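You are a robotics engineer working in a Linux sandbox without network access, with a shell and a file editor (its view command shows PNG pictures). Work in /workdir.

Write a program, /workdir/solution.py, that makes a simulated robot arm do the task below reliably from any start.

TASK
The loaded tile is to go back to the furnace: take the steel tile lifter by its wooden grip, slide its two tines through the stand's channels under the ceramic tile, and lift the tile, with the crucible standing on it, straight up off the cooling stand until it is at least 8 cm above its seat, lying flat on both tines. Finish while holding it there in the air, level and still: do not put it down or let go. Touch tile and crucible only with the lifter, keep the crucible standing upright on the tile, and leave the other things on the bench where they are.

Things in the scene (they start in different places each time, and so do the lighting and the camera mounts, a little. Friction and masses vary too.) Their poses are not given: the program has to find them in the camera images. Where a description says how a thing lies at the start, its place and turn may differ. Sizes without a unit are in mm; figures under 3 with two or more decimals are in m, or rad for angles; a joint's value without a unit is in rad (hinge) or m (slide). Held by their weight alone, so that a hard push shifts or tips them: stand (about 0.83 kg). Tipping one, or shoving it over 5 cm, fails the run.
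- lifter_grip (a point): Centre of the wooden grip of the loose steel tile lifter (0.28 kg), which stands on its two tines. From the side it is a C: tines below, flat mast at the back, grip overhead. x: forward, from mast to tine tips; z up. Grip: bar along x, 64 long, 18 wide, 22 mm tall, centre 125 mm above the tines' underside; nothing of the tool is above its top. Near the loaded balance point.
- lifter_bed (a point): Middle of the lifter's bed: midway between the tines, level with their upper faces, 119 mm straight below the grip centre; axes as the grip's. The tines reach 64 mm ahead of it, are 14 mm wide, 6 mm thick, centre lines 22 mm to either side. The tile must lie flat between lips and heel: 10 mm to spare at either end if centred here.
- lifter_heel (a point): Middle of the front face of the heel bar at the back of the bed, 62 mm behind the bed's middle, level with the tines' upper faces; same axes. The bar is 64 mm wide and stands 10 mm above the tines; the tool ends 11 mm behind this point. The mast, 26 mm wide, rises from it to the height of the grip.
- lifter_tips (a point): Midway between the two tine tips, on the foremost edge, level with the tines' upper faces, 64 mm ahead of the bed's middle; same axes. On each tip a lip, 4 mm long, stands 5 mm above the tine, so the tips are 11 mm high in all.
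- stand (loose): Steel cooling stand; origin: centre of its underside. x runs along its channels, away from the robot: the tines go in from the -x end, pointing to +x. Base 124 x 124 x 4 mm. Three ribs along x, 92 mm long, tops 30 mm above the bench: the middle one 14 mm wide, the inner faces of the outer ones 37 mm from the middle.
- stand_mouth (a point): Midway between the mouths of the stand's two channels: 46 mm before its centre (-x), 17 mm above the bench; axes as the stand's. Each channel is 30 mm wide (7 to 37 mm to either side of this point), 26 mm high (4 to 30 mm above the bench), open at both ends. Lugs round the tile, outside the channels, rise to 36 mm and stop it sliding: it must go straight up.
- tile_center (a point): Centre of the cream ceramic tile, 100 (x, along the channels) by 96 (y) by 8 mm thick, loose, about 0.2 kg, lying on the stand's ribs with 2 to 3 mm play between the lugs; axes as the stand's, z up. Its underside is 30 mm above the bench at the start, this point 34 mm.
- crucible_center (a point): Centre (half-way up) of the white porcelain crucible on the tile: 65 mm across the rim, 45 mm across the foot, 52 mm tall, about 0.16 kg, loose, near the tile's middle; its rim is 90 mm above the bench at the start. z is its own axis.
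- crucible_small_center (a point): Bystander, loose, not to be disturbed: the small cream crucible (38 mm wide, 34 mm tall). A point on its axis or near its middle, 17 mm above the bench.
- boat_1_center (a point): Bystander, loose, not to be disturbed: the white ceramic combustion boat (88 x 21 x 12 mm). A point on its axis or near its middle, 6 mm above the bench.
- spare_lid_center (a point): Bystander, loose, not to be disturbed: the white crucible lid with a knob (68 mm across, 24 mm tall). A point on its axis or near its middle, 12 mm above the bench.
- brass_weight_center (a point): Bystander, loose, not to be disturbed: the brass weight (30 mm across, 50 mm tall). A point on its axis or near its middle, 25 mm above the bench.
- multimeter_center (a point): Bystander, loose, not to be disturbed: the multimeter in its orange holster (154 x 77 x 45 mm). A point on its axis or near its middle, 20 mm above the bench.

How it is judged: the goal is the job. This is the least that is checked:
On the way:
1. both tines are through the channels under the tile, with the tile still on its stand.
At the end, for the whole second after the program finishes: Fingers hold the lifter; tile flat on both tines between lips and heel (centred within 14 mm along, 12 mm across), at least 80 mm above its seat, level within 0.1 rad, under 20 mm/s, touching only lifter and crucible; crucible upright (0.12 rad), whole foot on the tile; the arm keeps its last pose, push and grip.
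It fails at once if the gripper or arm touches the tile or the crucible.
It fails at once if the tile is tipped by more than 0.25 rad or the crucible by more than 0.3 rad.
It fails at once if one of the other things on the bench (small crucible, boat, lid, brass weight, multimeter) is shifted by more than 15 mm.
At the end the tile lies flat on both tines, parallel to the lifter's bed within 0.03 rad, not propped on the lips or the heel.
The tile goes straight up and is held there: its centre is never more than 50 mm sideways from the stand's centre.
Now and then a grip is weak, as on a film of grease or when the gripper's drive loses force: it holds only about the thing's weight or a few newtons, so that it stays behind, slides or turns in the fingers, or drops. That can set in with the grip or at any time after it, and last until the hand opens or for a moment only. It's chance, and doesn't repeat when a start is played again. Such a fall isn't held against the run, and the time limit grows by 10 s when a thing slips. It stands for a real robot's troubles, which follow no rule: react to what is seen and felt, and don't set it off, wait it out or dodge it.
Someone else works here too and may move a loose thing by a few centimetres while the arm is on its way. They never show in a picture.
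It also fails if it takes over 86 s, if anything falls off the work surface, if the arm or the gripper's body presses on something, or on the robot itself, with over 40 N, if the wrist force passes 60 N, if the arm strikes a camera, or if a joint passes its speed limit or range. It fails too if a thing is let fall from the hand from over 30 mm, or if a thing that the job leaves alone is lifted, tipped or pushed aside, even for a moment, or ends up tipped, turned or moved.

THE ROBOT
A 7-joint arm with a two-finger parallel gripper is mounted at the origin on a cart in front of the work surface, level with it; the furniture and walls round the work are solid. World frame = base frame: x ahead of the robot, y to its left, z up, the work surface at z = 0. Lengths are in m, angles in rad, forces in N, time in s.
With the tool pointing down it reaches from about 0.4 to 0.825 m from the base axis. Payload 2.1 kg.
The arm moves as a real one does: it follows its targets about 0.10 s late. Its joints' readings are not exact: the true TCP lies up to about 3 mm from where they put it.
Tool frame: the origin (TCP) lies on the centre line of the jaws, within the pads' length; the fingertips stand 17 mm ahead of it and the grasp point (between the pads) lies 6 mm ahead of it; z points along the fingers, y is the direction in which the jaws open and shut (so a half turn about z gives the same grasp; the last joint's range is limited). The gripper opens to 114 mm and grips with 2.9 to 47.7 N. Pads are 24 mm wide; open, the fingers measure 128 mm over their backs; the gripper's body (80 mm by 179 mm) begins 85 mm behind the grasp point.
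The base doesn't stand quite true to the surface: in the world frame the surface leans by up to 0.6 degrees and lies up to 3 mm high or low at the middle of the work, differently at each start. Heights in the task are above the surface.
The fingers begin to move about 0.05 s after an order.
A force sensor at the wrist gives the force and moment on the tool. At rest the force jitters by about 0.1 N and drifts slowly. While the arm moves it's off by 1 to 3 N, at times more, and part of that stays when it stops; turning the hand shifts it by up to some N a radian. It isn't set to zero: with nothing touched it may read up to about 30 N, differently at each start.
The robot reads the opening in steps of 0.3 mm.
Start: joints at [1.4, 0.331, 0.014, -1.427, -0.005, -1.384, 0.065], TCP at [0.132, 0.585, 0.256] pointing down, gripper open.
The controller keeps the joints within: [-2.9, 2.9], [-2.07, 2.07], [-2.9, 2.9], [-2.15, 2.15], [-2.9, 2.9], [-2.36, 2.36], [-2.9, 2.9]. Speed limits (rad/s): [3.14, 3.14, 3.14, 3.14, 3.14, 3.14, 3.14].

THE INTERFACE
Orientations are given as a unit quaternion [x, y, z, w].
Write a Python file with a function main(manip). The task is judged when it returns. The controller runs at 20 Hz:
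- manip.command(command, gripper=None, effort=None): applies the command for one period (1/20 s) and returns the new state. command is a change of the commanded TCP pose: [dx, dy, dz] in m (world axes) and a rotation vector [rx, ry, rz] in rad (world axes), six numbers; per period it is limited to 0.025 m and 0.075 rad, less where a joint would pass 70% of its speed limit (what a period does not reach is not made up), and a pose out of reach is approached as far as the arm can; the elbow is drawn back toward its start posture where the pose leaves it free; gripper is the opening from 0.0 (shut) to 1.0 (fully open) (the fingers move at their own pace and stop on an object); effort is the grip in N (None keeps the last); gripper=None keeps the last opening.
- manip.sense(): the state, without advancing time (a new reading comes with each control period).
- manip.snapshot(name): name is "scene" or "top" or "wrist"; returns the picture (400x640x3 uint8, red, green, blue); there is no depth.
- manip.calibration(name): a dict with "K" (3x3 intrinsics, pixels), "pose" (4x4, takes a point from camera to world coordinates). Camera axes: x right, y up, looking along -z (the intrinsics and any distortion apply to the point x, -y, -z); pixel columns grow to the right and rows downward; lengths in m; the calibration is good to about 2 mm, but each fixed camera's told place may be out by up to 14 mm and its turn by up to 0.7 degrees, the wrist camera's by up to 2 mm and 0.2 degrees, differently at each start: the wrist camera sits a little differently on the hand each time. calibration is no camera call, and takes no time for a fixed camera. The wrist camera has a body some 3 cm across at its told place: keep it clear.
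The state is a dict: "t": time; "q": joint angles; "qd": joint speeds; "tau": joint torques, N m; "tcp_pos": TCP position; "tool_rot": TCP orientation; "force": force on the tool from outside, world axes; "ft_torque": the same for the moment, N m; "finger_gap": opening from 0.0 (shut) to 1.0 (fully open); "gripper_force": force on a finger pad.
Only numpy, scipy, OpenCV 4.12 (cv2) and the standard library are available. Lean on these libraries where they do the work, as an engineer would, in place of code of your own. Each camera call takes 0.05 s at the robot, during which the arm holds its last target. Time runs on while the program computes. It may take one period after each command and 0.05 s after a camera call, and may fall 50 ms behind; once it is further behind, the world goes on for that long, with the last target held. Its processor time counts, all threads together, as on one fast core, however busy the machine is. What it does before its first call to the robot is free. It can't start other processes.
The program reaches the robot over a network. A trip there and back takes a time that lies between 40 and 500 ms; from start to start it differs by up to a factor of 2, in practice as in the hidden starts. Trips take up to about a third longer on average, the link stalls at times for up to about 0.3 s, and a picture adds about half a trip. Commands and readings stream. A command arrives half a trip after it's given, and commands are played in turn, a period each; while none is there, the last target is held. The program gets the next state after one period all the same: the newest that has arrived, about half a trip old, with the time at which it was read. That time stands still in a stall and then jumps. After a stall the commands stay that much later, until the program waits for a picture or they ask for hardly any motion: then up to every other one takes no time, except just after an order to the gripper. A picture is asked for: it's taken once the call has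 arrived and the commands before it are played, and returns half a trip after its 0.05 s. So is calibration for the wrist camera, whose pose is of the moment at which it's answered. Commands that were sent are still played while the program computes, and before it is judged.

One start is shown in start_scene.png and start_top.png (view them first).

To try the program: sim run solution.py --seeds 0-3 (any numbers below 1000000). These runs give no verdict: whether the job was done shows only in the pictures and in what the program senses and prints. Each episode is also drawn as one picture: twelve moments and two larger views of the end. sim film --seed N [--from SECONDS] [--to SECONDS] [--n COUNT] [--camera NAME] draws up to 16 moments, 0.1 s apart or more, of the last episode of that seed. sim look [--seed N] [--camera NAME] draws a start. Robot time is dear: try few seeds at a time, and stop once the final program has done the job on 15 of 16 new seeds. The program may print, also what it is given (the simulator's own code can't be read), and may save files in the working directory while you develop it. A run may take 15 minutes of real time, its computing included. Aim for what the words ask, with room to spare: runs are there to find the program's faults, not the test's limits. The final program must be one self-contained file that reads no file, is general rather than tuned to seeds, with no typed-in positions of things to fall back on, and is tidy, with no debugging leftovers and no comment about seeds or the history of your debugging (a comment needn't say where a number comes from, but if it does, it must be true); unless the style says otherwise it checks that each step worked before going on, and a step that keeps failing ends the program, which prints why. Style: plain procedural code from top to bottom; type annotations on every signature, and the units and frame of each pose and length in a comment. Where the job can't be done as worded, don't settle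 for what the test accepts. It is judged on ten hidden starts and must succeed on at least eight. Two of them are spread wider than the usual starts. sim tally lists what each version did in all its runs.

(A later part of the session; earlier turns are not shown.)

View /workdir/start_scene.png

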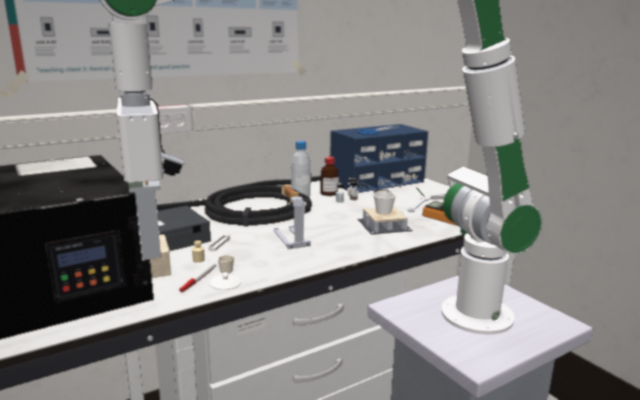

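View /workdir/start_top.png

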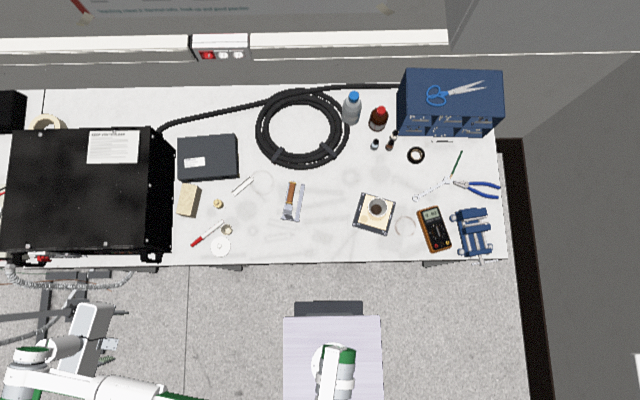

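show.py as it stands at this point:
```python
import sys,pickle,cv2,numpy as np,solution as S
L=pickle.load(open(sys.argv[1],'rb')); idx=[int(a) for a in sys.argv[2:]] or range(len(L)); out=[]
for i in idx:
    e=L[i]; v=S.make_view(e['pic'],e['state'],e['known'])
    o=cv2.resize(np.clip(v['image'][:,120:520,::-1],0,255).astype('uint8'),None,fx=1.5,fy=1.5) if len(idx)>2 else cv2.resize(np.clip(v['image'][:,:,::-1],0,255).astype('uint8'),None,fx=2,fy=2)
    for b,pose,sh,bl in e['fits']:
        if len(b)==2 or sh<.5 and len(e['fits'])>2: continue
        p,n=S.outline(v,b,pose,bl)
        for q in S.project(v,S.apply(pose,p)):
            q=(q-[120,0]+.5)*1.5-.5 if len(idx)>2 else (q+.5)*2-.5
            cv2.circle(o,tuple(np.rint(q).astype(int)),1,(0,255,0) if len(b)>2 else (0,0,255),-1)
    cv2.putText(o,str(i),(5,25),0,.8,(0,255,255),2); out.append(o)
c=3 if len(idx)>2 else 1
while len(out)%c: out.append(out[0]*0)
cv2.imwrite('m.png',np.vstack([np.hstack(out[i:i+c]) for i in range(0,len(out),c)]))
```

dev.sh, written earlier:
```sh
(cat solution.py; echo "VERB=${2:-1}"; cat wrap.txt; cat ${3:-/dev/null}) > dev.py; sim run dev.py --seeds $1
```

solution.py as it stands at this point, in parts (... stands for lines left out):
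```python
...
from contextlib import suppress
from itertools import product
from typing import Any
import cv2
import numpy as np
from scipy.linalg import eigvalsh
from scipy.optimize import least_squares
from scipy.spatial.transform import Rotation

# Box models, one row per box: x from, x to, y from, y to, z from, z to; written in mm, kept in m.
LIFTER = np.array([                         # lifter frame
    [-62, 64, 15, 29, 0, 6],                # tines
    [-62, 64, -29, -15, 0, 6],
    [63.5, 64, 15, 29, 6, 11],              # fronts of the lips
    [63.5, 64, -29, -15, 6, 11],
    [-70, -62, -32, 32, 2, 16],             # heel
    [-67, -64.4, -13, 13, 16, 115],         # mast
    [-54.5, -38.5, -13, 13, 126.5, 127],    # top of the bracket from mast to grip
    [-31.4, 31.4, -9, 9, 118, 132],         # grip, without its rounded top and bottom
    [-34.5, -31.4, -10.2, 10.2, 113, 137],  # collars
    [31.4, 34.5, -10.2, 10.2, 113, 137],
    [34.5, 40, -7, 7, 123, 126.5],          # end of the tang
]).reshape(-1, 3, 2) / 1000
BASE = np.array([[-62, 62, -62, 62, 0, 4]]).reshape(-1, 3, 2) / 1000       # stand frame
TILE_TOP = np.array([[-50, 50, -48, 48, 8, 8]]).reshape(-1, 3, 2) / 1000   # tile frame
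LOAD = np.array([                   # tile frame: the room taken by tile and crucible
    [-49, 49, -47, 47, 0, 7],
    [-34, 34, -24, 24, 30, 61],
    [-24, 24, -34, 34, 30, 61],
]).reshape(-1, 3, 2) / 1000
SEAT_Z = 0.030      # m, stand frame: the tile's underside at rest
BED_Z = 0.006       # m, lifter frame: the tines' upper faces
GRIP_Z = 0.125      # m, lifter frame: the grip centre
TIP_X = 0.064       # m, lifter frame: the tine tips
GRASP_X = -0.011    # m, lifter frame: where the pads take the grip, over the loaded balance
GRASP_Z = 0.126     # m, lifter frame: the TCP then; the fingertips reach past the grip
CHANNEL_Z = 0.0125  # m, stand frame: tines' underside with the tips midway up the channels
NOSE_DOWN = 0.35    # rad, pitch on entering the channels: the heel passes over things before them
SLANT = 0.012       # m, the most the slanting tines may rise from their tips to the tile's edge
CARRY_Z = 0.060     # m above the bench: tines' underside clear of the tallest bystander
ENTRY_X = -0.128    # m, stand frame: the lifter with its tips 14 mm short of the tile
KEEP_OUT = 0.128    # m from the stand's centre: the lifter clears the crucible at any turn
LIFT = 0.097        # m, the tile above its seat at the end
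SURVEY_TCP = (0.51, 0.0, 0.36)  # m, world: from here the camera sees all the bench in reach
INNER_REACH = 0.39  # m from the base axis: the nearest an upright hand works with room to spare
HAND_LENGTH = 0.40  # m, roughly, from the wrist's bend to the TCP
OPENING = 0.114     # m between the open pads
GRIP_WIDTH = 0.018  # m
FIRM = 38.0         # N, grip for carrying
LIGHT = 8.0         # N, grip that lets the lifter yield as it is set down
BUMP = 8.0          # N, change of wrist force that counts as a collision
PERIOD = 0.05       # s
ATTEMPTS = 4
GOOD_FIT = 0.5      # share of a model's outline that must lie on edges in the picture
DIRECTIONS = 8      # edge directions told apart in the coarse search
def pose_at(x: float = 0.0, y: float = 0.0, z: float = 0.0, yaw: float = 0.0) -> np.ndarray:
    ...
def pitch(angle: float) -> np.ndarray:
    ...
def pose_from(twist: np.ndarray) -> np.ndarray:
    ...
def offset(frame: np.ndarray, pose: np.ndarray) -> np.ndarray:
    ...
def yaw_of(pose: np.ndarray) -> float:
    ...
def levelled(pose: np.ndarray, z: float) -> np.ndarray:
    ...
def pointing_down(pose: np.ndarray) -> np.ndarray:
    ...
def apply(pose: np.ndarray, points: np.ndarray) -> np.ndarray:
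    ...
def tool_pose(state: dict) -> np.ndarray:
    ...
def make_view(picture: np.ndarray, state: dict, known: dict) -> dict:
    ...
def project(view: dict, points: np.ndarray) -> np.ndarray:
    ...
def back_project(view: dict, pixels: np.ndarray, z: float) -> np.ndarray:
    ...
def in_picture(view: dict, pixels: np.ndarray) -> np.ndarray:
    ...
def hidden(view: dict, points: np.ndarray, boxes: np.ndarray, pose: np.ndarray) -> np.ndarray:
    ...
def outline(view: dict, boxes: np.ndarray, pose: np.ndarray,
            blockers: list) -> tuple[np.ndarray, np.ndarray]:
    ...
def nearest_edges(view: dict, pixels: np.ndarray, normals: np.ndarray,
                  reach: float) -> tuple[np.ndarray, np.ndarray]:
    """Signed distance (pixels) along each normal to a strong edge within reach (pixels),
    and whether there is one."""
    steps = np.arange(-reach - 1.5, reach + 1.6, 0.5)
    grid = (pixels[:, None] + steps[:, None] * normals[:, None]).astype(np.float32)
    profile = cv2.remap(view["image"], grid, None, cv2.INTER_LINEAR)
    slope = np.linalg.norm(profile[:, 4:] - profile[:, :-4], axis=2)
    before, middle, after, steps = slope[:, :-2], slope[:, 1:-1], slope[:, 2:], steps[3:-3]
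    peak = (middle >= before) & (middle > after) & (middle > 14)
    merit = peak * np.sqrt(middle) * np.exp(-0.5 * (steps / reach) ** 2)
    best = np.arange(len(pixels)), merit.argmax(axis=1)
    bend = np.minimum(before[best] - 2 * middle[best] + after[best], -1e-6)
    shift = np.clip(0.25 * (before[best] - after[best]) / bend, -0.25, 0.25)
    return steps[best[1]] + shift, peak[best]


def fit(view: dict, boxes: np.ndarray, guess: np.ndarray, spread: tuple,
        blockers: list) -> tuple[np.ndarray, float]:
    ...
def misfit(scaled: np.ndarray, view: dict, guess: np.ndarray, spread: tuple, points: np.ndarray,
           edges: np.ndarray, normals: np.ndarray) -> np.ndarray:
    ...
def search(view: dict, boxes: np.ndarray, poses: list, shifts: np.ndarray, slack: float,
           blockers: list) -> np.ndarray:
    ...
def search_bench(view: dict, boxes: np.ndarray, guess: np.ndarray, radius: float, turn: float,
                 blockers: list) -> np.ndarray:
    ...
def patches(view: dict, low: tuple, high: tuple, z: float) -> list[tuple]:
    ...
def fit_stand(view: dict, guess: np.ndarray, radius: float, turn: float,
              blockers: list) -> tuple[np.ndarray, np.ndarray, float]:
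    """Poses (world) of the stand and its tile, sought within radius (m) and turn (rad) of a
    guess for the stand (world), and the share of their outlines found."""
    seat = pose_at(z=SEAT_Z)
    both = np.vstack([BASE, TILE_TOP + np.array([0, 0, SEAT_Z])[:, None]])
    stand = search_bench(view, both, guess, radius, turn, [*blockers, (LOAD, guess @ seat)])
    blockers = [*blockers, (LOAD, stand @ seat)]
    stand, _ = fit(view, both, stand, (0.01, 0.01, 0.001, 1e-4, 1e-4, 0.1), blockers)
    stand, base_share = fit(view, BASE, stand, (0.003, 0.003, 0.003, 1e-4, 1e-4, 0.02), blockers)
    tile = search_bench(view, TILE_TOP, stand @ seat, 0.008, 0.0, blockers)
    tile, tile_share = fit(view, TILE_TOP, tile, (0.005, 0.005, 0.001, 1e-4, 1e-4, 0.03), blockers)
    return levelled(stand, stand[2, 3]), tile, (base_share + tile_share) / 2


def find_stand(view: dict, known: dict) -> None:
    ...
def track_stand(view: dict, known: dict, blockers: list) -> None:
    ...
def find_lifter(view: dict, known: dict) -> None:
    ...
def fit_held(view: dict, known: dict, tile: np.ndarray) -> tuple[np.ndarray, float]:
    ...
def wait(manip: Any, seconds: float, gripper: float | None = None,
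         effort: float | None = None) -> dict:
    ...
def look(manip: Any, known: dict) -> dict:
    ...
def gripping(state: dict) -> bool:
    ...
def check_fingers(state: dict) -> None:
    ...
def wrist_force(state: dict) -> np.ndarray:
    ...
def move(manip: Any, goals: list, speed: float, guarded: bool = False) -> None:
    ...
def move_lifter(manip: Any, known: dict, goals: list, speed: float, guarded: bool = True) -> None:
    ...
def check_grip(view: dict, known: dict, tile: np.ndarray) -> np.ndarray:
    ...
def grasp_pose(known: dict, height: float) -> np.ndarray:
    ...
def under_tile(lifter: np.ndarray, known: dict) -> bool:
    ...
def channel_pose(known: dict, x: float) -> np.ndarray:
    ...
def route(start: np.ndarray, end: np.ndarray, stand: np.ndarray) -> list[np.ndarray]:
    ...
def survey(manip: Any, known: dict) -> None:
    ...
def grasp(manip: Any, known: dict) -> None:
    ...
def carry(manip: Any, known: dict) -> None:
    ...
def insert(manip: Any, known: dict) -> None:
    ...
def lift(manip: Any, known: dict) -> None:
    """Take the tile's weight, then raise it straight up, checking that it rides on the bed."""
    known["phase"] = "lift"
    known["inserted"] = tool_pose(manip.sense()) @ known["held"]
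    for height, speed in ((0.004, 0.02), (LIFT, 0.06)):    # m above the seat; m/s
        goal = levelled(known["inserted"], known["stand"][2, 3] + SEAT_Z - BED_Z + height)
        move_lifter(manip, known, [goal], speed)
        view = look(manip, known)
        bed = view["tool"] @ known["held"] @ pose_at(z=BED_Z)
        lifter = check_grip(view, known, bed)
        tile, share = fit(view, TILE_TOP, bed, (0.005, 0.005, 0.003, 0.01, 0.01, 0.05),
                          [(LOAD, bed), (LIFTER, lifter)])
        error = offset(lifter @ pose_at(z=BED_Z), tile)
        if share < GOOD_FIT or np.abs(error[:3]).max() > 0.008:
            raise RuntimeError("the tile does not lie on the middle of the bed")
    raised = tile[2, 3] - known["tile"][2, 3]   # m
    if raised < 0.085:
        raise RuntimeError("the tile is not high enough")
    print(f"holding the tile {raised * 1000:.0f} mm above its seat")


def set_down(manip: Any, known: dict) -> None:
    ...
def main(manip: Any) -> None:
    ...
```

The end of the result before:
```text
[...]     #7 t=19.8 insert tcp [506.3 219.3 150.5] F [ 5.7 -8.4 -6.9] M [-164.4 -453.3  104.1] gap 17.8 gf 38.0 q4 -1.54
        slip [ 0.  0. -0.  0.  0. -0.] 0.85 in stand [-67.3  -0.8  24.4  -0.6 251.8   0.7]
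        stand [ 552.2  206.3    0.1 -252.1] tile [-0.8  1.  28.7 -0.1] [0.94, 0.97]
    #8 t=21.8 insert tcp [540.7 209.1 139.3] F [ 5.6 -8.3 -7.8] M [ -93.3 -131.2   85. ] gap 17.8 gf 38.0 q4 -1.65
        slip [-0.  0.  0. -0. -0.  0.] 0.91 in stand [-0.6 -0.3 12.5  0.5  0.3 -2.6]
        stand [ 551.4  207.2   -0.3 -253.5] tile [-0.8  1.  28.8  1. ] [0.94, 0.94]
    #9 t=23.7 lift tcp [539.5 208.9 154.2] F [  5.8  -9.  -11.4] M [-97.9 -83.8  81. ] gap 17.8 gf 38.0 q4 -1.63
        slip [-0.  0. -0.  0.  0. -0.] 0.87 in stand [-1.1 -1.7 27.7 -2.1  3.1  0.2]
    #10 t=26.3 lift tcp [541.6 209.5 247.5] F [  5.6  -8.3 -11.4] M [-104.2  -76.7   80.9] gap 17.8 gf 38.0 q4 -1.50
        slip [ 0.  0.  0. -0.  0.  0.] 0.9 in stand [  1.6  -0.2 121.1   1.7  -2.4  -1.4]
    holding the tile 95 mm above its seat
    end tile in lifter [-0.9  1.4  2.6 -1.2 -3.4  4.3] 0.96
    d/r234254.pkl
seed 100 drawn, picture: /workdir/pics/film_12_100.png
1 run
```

```bash
cd /workdir; python3 show.py d/r234254.pkl 5 6 7 8 9 10
```

View /workdir/m.png

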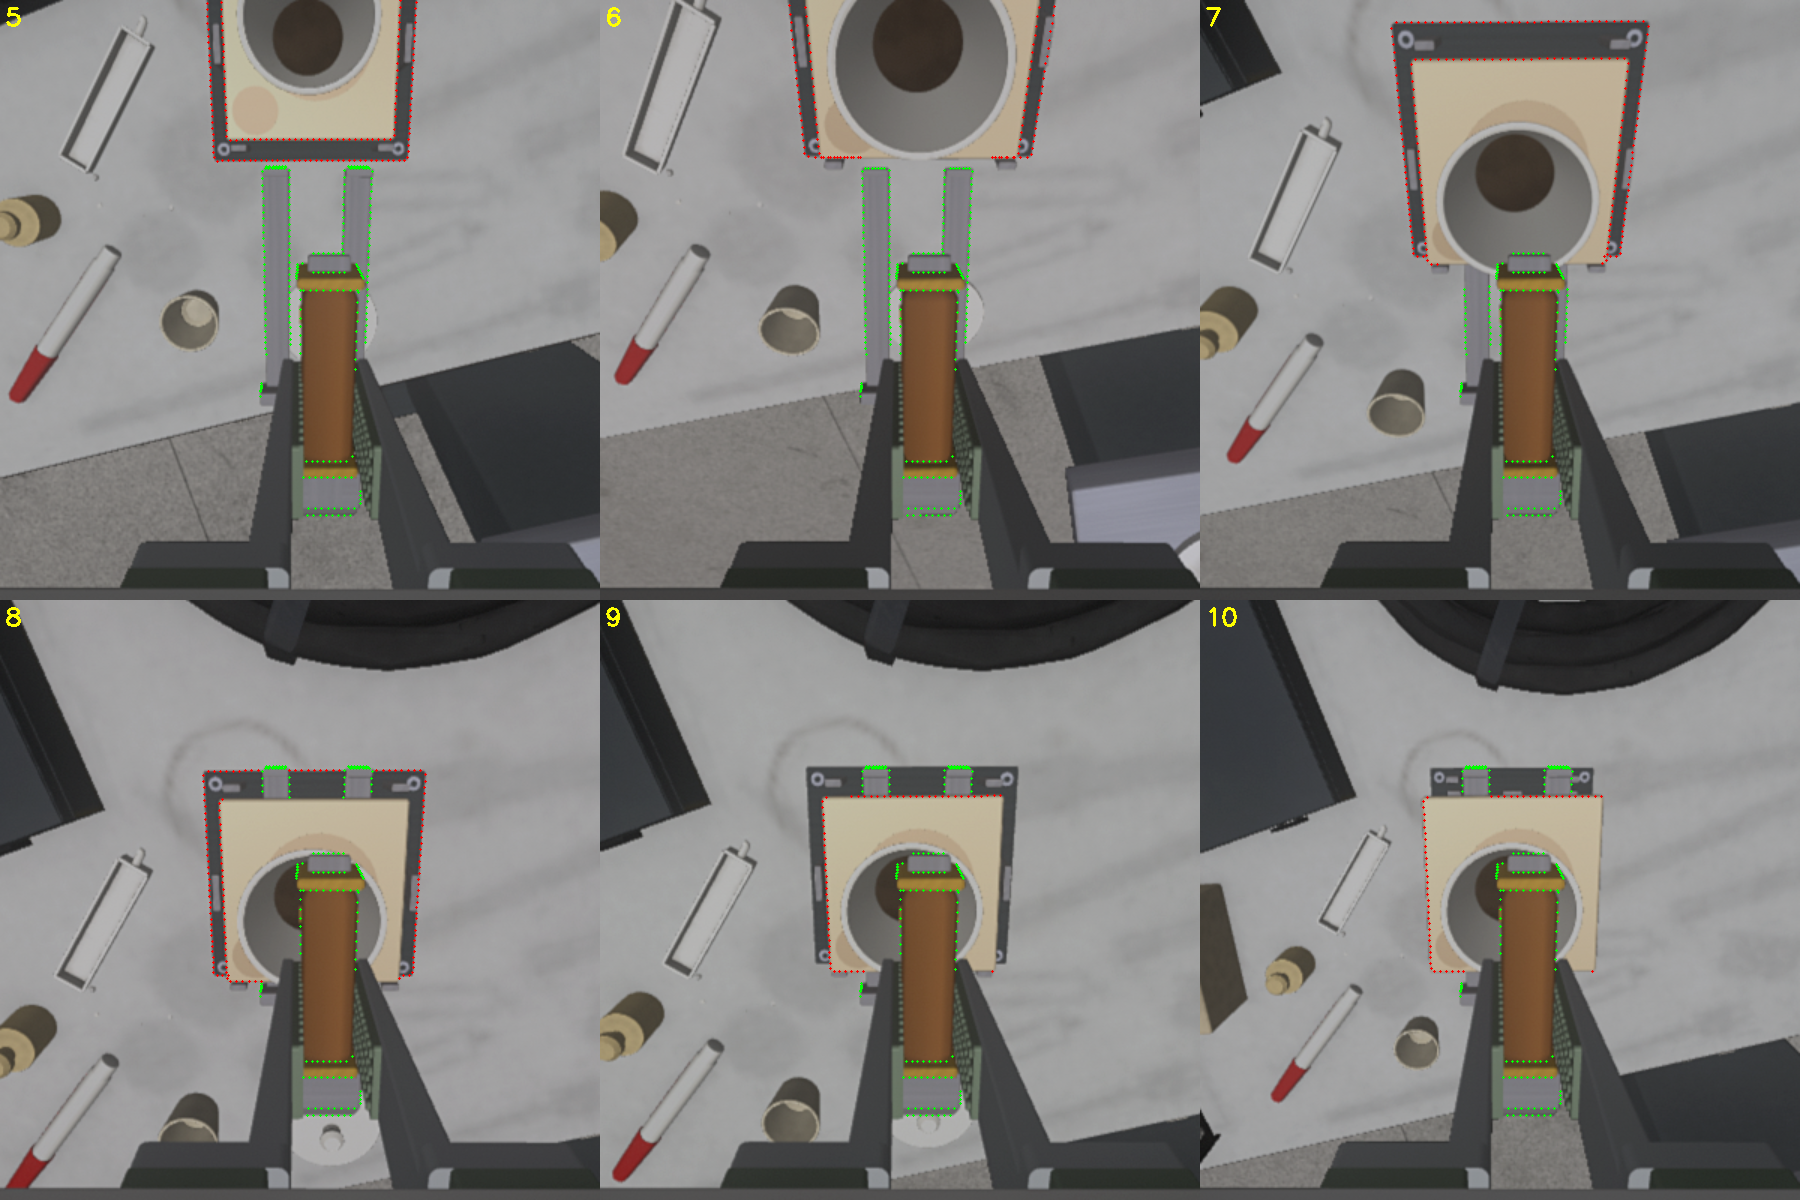

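```bash
cd /workdir; cat > ed.py <<'E'
s=open('solution.py').read()
def R(a,b):
    global s
    assert s.count(a)==1,a
    s=s.replace(a,b)
def F(a,b,t):
    global s
    i=s.index(a); j=s.index(b,i); s=s[:i]+t+s[j:]
F('    [-62, 64, 15','    [-70, -62','''    [-62, 59.5, 15, 29, 0, 6],              # tines
    [-62, 59.5, -29, -15, 0, 6],
    [59.5, 64, 15, 29, 0, 11],              # tips with their lips
    [59.5, 64, -29, -15, 0, 11],
''')
F('LOAD = ','SEAT_Z','''CRUCIBLE = np.array([                       # tile frame: the room its upper part takes
    [-34, 34, -24, 24, 30, 61],
    [-24, 24, -34, 34, 30, 61],
]).reshape(-1, 3, 2) / 1000
LOAD = np.vstack([CRUCIBLE, np.array([[-50, 50, -48, 48, 0, 8]]).reshape(-1, 3, 2) / 1000])

''')
R('middle > 14','middle > 11')
F('    stand = search_bench(view, both','    return levelled(stand','''    stand = search_bench(view, both, guess, radius, turn, [*blockers, (CRUCIBLE, guess @ seat)])
    blockers = [*blockers, (CRUCIBLE, stand @ seat)]
    stand, _ = fit(view, both, stand, (0.01, 0.01, 0.001, 1e-4, 1e-4, 0.1), blockers)
    stand, base_share = fit(view, BASE, stand, (0.003, 0.003, 0.003, 1e-4, 1e-4, 0.02),
                            [*blockers, (LOAD, stand @ seat)])
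    tile = search_bench(view, TILE_TOP, stand @ seat, 0.008, 0.0, blockers)
    tile, tile_share = fit(view, TILE_TOP, tile, (0.005, 0.005, 0.001, 1e-4, 1e-4, 0.03), blockers)
''')
R('[(LOAD, bed), (LIFTER, lifter)]','[(CRUCIBLE, bed), (LIFTER, lifter)]')
open('solution.py','w').write(s)
E
python3 ed.py; OMP_NUM_THREADS=1 python3 replay.py 228095 231244 232184 234254| grep -v lifter | cut -c1-130
cat > inj.tmpl <<'E'
_m2=main; _ins=insert; _car=carry; _lif=lift
class _W:
    def __init__(s,m): s.m=m; s.n=None; s.weak=False; s.done=False
    def __getattr__(s,a): return getattr(s.m,a)
    def fix(s,st):
        if s.weak: st=dict(st,gripper_force=38.)
        return st
    def sense(s): return s.fix(s.m.sense())
    def command(s,c,g=None,e=None):
        if s.n is not None:
            s.n-=1
            if s.n<=0: s.weak=True; s.n=None; print('WEAK at',s.m.sense()['t'])
        if g==1.0: s.weak=False
        return s.fix(s.m.command(c,g,2.9 if s.weak else e))
def _arm(f,name):
    def g(m,k):
        if name==WHERE and not m.done: m.done=True; m.n=AFTER
        return f(m,k)
    return g
insert=_arm(_ins,'insert'); carry=_arm(_car,'carry'); lift=_arm(_lif,'lift')
def main(m): _m2(_W(m))
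E
inj(){ (echo "WHERE='$2';AFTER=$3"; cat inj.tmpl) > inj.txt; sh dev.sh $1 1 inj.txt | sed 's/F \[.*\] gap/gap/; s/\] stand.*/]/' | cut -c1-150; }
inj 1 insert 22; inj 2 lift 60
```

```text
228095
6 grasp [-0.  -0.3  0.  -0.8  1.5 -2.2] 0.95
7 carry [  3.1  -0.3  -3.5  -2.4 -14.8   0.8] 0.92  | 10.0 0.015 0.92 | 11.2 0.076 0.89 | 28.4 0.215 0.92
8 carry [-0.  0.  0. -0. -0.  0.] 0.84  | 6.0 0.004 0.91 | 7.9 0.064 0.91 | 25.0 0.204 0.91
9 insert [-0.  0.  0.  0. -0.  0.] 0.92  | 6.3 0.001 0.92 | 7.2 0.059 0.92 | 24.3 0.199 0.92
10 insert [-0.  0.  0.  0. -0.  0.] 0.92  | 6.4 0.001 0.92 | 7.2 0.059 0.92 | 24.3 0.199 0.92
11 insert [ 0. -0. -0. -0.  0. -0.] 0.85  | 6.0 0.003 0.85 | 0.0 0.000 0.73 | 24.9 0.203 0.85
12 insert [ 0.  0.  0.  0. -0. -0.] 0.88  | 6.0 0.001 0.89 | 7.5 0.060 0.89 | 24.6 0.200 0.89
13 lift [ 0.  0.  0. -0.  0. -0.] 0.91  | 6.1 0.001 0.91 | 7.5 0.060 0.91 | 24.6 0.200 0.91
14 lift [ 0.  0.  0. -0.  0.  0.] 0.91  | 6.0 0.001 0.92 | 7.5 0.060 0.92 | 24.6 0.200 0.92
15 lift [ 0.  0. -0.  0.  0.  0.] 0.91  | 6.0 0.001 0.90 | 7.5 0.060 0.90 | 24.6 0.200 0.90
16 lift [-0.  0.  0.  0.  0.  0.] 0.91  | 6.1 0.001 0.90 | 7.5 0.060 0.90 | 24.6 0.200 0.90
22 grasp [ 0.7 -0.1  0.1  0.2 -4.5 -0.7] 0.95
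23 insert [  3.2  -0.2  -8.4  -1.5 -12.1   0.3] 0.86  | 14.7 0.012 0.86 | 13.2 0.070 0.86 | 30.0 0.210 0.86
24 insert [ 0.  0.  0.  0. -0.  0.] 0.86  | 6.3 0.002 0.90 | 7.2 0.058 0.90 | 24.3 0.198 0.90
25 insert [-0. -0.  0. -0.  0.  0.] 0.86  | 6.2 0.002 0.90 | 7.2 0.058 0.90 | 24.4 0.198 0.90
30 grasp [-0.3 -0.5 -0.1  1.9  1.3 -2.2] 0.94
31 insert [-0.  0.  0.  0.  0. -0.] 0.95  | 6.0 0.001 0.95 | 7.5 0.060 0.95 | 24.6 0.200 0.95
32 lift [ 0.  0.  0.  0.  0. -0.] 0.95  | 6.0 0.001 0.95 | 7.5 0.060 0.95 | 24.6 0.200 0.95
33 lift [ 0. -0.  0.  0. -0. -0.] 0.95  | 6.2 0.003 0.94 | 7.1 0.057 0.94 | 24.3 0.197 0.94
231244
3 grasp [ 0.  -0.8  0.3  0.4  0.6  1.6] 0.79
4 carry [ 0.  0.  0.  0. -0. -0.] 0.74  | 5.9 0.001 0.74 | 7.6 0.061 0.74 | 24.7 0.201 0.74
5 carry [ 0.  0. -0. -0.  0.  0.] 0.7  | 5.8 0.027 0.70 | 12.8 0.101 0.70 | 28.6 0.227 0.70
6 insert [-0.  0.  0.  0.  0. -0.] 0.7  | 4.7 0.003 0.74 | 8.7 0.063 0.72 | 25.2 0.203 0.74
7 insert [ 0. -0.  0. -0. -0.  0.] 0.78  | 6.8 0.014 0.81 | 0.0 0.000 0.72 | 24.4 0.198 0.85
8 insert [-0. -0.  0.  0.  0.  0.] 0.61  | 5.8 0.001 0.63 | 7.6 0.060 0.63 | 24.7 0.200 0.63
9 lift [-0. -0.  0.  0.  0.  0.] 0.78  | 5.8 0.001 0.78 | 7.5 0.060 0.78 | 24.6 0.200 0.78
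10 lift [-0.  0.  0. -0. -0.  0.] 0.7  | 4.7 0.004 0.73 | 8.4 0.063 0.73 | 25.2 0.203 0.73
232184
3 grasp [ 0.3 -1.3  0.1 -3.  -2.7 -0.1] 0.85
4 carry [-0.  0.  0.  0.  0.  0.] 0.83  | 6.0 0.001 0.85 | 7.6 0.061 0.85 | 24.7 0.200 0.87
5 carry [ 0.  0. -0.  0.  0. -0.] 0.82  | 5.4 0.016 0.85 | 10.2 0.076 0.85 | 27.0 0.216 0.85
6 insert [ 0.  0. -0.  0. -0.  0.] 0.82  | 5.4 0.015 0.85 | 9.9 0.075 0.85 | 26.8 0.215 0.88
7 insert [ 0. -0.  0.  0. -0.  0.] 0.76  | 5.6 0.001 0.80 | 7.8 0.060 0.80 | 24.7 0.200 0.80
8 insert [-0. -0.  0.  0.  0. -0.] 0.8  | 5.6 0.002 0.78 | 8.0 0.061 0.78 | 25.0 0.201 0.78
9 lift [ 0. -0.  0.  0. -0. -0.] 0.77  | 5.6 0.005 0.82 | 6.3 0.053 0.79 | 25.3 0.204 0.79
10 lift [ 0.  0.  0. -0. -0. -0.] 0.56  | 6.3 0.009 0.66 | 0.0 0.000 0.62 | 23.2 0.188 0.68
234254
3 grasp [ 0.5 -0.1  0.4  1.2 -4.   0.7] 0.97
4 carry [ 0.  0.  0.  0. -0.  0.] 0.97  | 5.8 0.000 0.97 | 7.6 0.060 0.97 | 24.6 0.200 0.97
5 carry [-0.  0.  0. -0.  0.  0.] 0.91  | 5.8 0.001 0.92 | 7.6 0.060 0.92 | 24.6 0.200 0.92
6 insert [  4.7   0.    1.8   0.1 -30.5   0.6] 0.84  | 6.2 0.031 0.83 | 12.4 0.090 0.84 | 29.1 0.231 0.83
7 insert [ 0.  0.  0. -0.  0.  0.] 0.84  | 9.2 0.037 0.83 | 3.8 0.033 0.83 | 18.1 0.151 0.83
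8 insert [-4.8 -0.1 -1.8 -0.  30.7  0.3] 0.9  | 9.2 0.031 0.90 | 3.0 0.029 0.90 | 20.4 0.170 0.91
9 lift [-0.  0.  0.  0. -0.  0.] 0.92  | 5.5 0.002 0.92 | 8.1 0.062 0.92 | 25.1 0.202 0.92
10 lift [ 0.  0. -0.  0. -0. -0.] 0.92  | 5.3 0.002 0.94 | 7.8 0.058 0.94 | 24.7 0.198 0.94
seed 1: ran (56.33 s, 5.23 s of it while the program computed)
  peaks (forces smoothed over 0.04 s; joint_speed as a share of its limit): {'wrist_N': 7.76, 'joint_speed': 0.22}
  printed:
    #0 t=3.8 free tcp [515.1  -1.1 363.5] gap 114.0 gf 0.0 q4 -1.38
        lifter [ 538.2   72.9    4.4   -1.6    4.3 -149.8] [0.95, 0.92, 0.98, 0.44, 0.91]
    #1 t=5.9 free tcp [527.5  74.1 189.2] gap 114.0 gf 0.0 q4 -1.67
        lifter [ 537.5   72.4    1.7   -2.3   11.2 -148. ] [0.92, 0.41, 0.94]
    #2 t=7.8 free tcp [527.9  74.2 127.4] gap 114.0 gf 0.0 q4 -1.75
        lifter [ 537.9   73.     1.7   -2.3    7.8 -147.5] [0.96, 0.35, 0.96]
    #3 t=9.8 free tcp [528.   74.2 128.5] gap 17.8 gf 38.0 q4 -1.76
    #4 t=11.6 carry tcp [526.9  73.6 188.3] gap 17.8 gf 38.0 q4 -1.70
        slip [ 0.  0.  0. -0. -0.  0.] 0.95 in stand [   6.4  149.    61.2    0.1   -0.2 -490.6]
    #5 t=14.5 carry tcp [ 451.3 -116.2  186.9] gap 17.8 gf 38.0 q4 -1.85
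        slip [ 0.  0.  0. -0. -0.  0.] 0.98 in stand [-127.7    0.8   59.8    0.3   -0.1    1.6]
        stand [580.1 -72.1   0.3 335.9] tile [ 0.1  0.4 29.   2.5] [0.97, 0.97]
    WEAK at 15.675
    #6 t=16.8 insert tcp [ 497.3 -102.   157.3] gap 18.1 gf 38.0 q4 -1.58
        slip [  28.     0.3    4.3    1.8 -220.3   -0.7] 0.92 in stand [-93.3   0.5  28.9   1.2 129.8   0.2]
    attempt 1 failed: the lifter slipped in the fingers
    #7 t=17.9 insert tcp [ 497.3 -102.9  157.2] gap 18.1 gf 38.0 q4 -1.58
        slip [ 0.  0.  0.  0. -0.  0.] 0.84 in stand [-93.5  -0.4  28.8   1.1 129.9  -1.8]
    #8 t=18.6 insert tcp [ 497.2 -102.6  157.3] gap 18.1 gf 38.0 q4 -1.58
    #9 t=21.5 free tcp [ 480.9 -108.6  131.9] gap 114.0 gf 0.0 q4 -1.73
    #10 t=23.4 free tcp [ 480.6 -109.2  260.1] gap 114.0 gf 0.0 q4 -1.68
        lifter [ 492.5 -104.1    5.     1.7  -11.8  339.4] [0.79, 0.17, 0.12, 0.83, 0.69]
    #11 t=25.0 free tcp [ 481.  -108.   191.3] gap 114.0 gf 0.0 q4 -1.79
        lifter [ 494.6 -103.4    5.2    4.3  -28.9  339. ] [0.93, 0.12, 0.12, 0.56, 0.41]
    #12 t=27.1 free tcp [ 480.8 -108.4  130.8] gap 114.0 gf 0.0 q4 -1.87
        lifter [ 494.7 -103.3    4.4    6.6  -35.8  339. ] [0.52, 0.13, 0.08, 0.59, 0.64, 0.5, 0.13, 0.12, 0.77, 0.63]
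    #13 t=29.6 free tcp [ 480.8 -108.6  130.6] gap 17.8 gf 38.0 q4 -1.87
        stand [580.1 -70.8   0.2 338.5] tile [ 2.3  0.3 28.7  1.9] [0.96, 0.97]
    #14 t=31.9 insert tcp [527.8 -89.6 154.2] gap 17.8 gf 38.0 q4 -1.49
        slip [  14.6    0.     1.     0.3 -104.5    0.7] 0.88 in stand [-73.    0.8  27.5   0.  234.7  -0.8]
    attempt 2 failed: the lifter slipped in the fingers
    #15 t=32.9 insert tcp [527.7 -90.1 154.2] gap 17.8 gf 38.0 q4 -1.49
        slip [0. 0. 0. 0. 0. 0.] 0.92 in stand [-73.4   0.3  27.5  -0.1 235.3  -0.6]
    #16 t=33.7 insert tcp [527.7 -90.6 154.3] gap 17.8 gf 38.0 q4 -1.49
    #17 t=36.7 free tcp [497.7 -99.9 131. ] gap 114.0 gf 0.0 q4 -1.75
    #18 t=38.6 free tcp [ 497.4 -100.9  260.1] gap 114.0 gf 0.0 q4 -1.65
        lifter [510.7 -96.8   4.6   2.2 -15.3 336.3] [0.82, 0.22, 0.16, 0.83, 0.62]
    #19 t=40.3 free tcp [ 498.7 -101.1  190.9] gap 114.0 gf 0.0 q4 -1.75
        lifter [509.6 -96.8   3.6   1.7  -9.8 336.9] [0.55, 0.07, 0.1, 0.15, 0.12, 0.75, 0.42]
    #20 t=42.3 free tcp [ 498.3 -100.6  129.5] gap 114.0 gf 0.0 q4 -1.83
        lifter [514.1 -95.2   5.8   6.8 -42.3 337.9] [0.61, 0.13, 0.1, 0.6, 0.57, 0.89, 0.11, 0.12, 0.9, 0.56]
    #21 t=44.9 free tcp [ 498.3 -101.2  129.3] gap 17.8 gf 38.0 q4 -1.83
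        stand [580.3 -71.    0.2 337.8] tile [ 2.2  7.8 29.2  0.8] [0.88, 0.73]
    #22 t=46.9 insert tcp [535.8 -86.8 148.4] gap 17.8 gf 38.0 q4 -1.52
        slip [0. 0. 0. 0. 0. 0.] 0.93 in stand [-68.3   1.   25.3   0.2 265.    1.8]
        stand [580.7 -71.3   0.5 338.3] tile [ 1.9  0.2 28.9 -0.1] [0.81, 0.97]
    #23 t=48.2 insert tcp [537.1 -89.6 148.3] gap 17.8 gf 38.0 q4 -1.52
        slip [ 0. -0.  0.  0. -0.  0.] 0.93 in stand [-66.6  -1.6  24.7   0.5 251.9  -2.4]
        stand [580.2 -71.2   0.7 337.5] tile [ 1.7  0.2 28.8 -0.1] [0.97, 0.97]
    #24 t=50.3 insert tcp [571.  -75.6 137.2] gap 17.8 gf 38.0 q4 -1.63
        slip [-0.  0. -0.  0.  0. -0.] 0.9 in stand [ 1.7  0.1 12.4 -0.2  0.   0.1]
        stand [580.6 -71.5   0.2 337.8] tile [ 1.4  0.3 28.8 -0.9] [0.97, 0.94]
    #25 t=52.2 lift tcp [570.9 -74.4 152.1] gap 17.8 gf 38.0 q4 -1.61
        slip [-0.  0.  0.  0. -0. -0.] 0.88 in stand [ 1.7  1.7 27.7  0.6  0.4  1.9]
    #26 t=54.8 lift tcp [571.1 -76.  245.4] gap 17.8 gf 38.0 q4 -1.48
        slip [0. 0. 0. 0. 0. 0.] 0.84 in stand [  1.3  -0.  121.1  -0.5  -0.   -0.8]
    holding the tile 98 mm above its seat
    end tile in lifter [ 0.5 -1.1  5.6 -1.  -4.3  2.3] 0.97
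    d/r235735.pkl
seed 1 drawn, picture: /workdir/pics/film_13_1.png
1 run
seed 2: ran (29.95 s, 1.52 s of it while the program computed)
  peaks (forces smoothed over 0.04 s; joint_speed as a share of its limit): {'wrist_N': 6.38, 'joint_speed': 0.22}; upsets: ['lifter was moved 19 mm a
  printed:
    #0 t=4.7 free tcp [512.5  -0.2 364.7] gap 114.0 gf 0.0 q4 -1.39
        lifter [ 609.5  -74.8    2.1    3.9   -4.3 -278.6] [0.98, 0.95, 0.97, 0.46, 0.87]
    #1 t=6.8 free tcp [598.5 -70.5 186.2] gap 114.0 gf 0.0 q4 -1.48
        lifter [ 625.4  -81.8    1.2    1.1   -0.3 -273. ] [0.47, 0.47, 0.97]
    #2 t=8.5 free tcp [615.3 -79.7 188.2] gap 114.0 gf 0.0 q4 -1.45
        lifter [ 624.5  -83.8    1.     1.6    0.3 -275.6] [0.94, 0.42, 0.94]
    #3 t=10.2 free tcp [613.7 -81.1 125.6] gap 114.0 gf 0.0 q4 -1.53
        lifter [ 625.1  -83.1    0.3    2.4   -1.1 -275.1] [0.96, 0.39, 0.97]
    #4 t=12.1 free tcp [613.8 -80.9 126.8] gap 17.8 gf 38.0 q4 -1.54
    #5 t=13.7 carry tcp [614.6 -79.6 186.5] gap 17.8 gf 38.0 q4 -1.47
        slip [ 0.  0.  0. -0. -0. -0.] 0.97 in stand [ 200.4 -232.4   62.2   -0.1   -0.3  -70.9]
    #6 t=18.2 carry tcp [339.6 213.7 184.2] gap 17.8 gf 38.0 q4 -2.02
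        slip [ 0. -0.  0. -0.  0. -0.] 0.94 in stand [-128.2    0.    59.9   -0.     0.2   -0.1]
        stand [ 477.9  186.9    0.6 -205.6] tile [ 0.7  0.2 29.2  1.6] [0.97, 0.97]
    #7 t=20.4 insert tcp [389.1 205.8 157.4] gap 17.8 gf 38.0 q4 -1.76
        slip [-0.  0.  0.  0.  0. -0.] 0.84 in stand [-123.2   -0.4   34.5   -0.4  349.4   -0.1]
        stand [ 477.7  187.6    1.  -201.3] tile [-0.1  0.1 29.1  1.1] [0.83, 0.91]
    #8 t=22.2 insert tcp [431.  198.3 150.4] gap 17.8 gf 38.0 q4 -1.73
        slip [-0. -0.  0.  0. -0.  0.] 0.94 in stand [-68.4   0.5  24.5   1.  253.1  -0. ]
        stand [ 477.8  186.     0.8 -203.5] tile [-0.1  0.1 29.1 -0.1] [0.97, 0.96]
    #9 t=24.2 insert tcp [467.1 188.3 139.3] gap 17.8 gf 38.0 q4 -1.83
        slip [ 0. -0. -0. -0.  0. -0.] 0.89 in stand [ 0.5 -0.7 12.5 -0.3 -0.3 -1.8]
        stand [ 477.4  186.3    0.4 -203.4] tile [-0.3  0.1 29.   0.3] [0.93, 0.97]
    #10 t=25.9 lift tcp [466.8 188.3 154. ] gap 17.8 gf 38.0 q4 -1.81
        slip [ 0.  0.  0. -0. -0.  0.] 0.91 in stand [ 0.4 -0.8 27.6 -0.2  0.8 -1.5]
    WEAK at 27.5917
    #11 t=28.5 lift tcp [467.3 188.2 247.7] gap 18.1 gf 38.0 q4 -1.68
        slip [ 0. -0.  0.  0.  0. -0.] 0.76 in stand [  1.2  -0.8 121.3   0.1  -0.5  -1.7]
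    holding the tile 97 mm above its seat
    end tile in lifter [-1.  -0.1  4.7 -1.8 -3.   1.1] 0.94
    d/r236156.pkl
seed 2 drawn, picture: /workdir/pics/film_14_2.png
1 run
```

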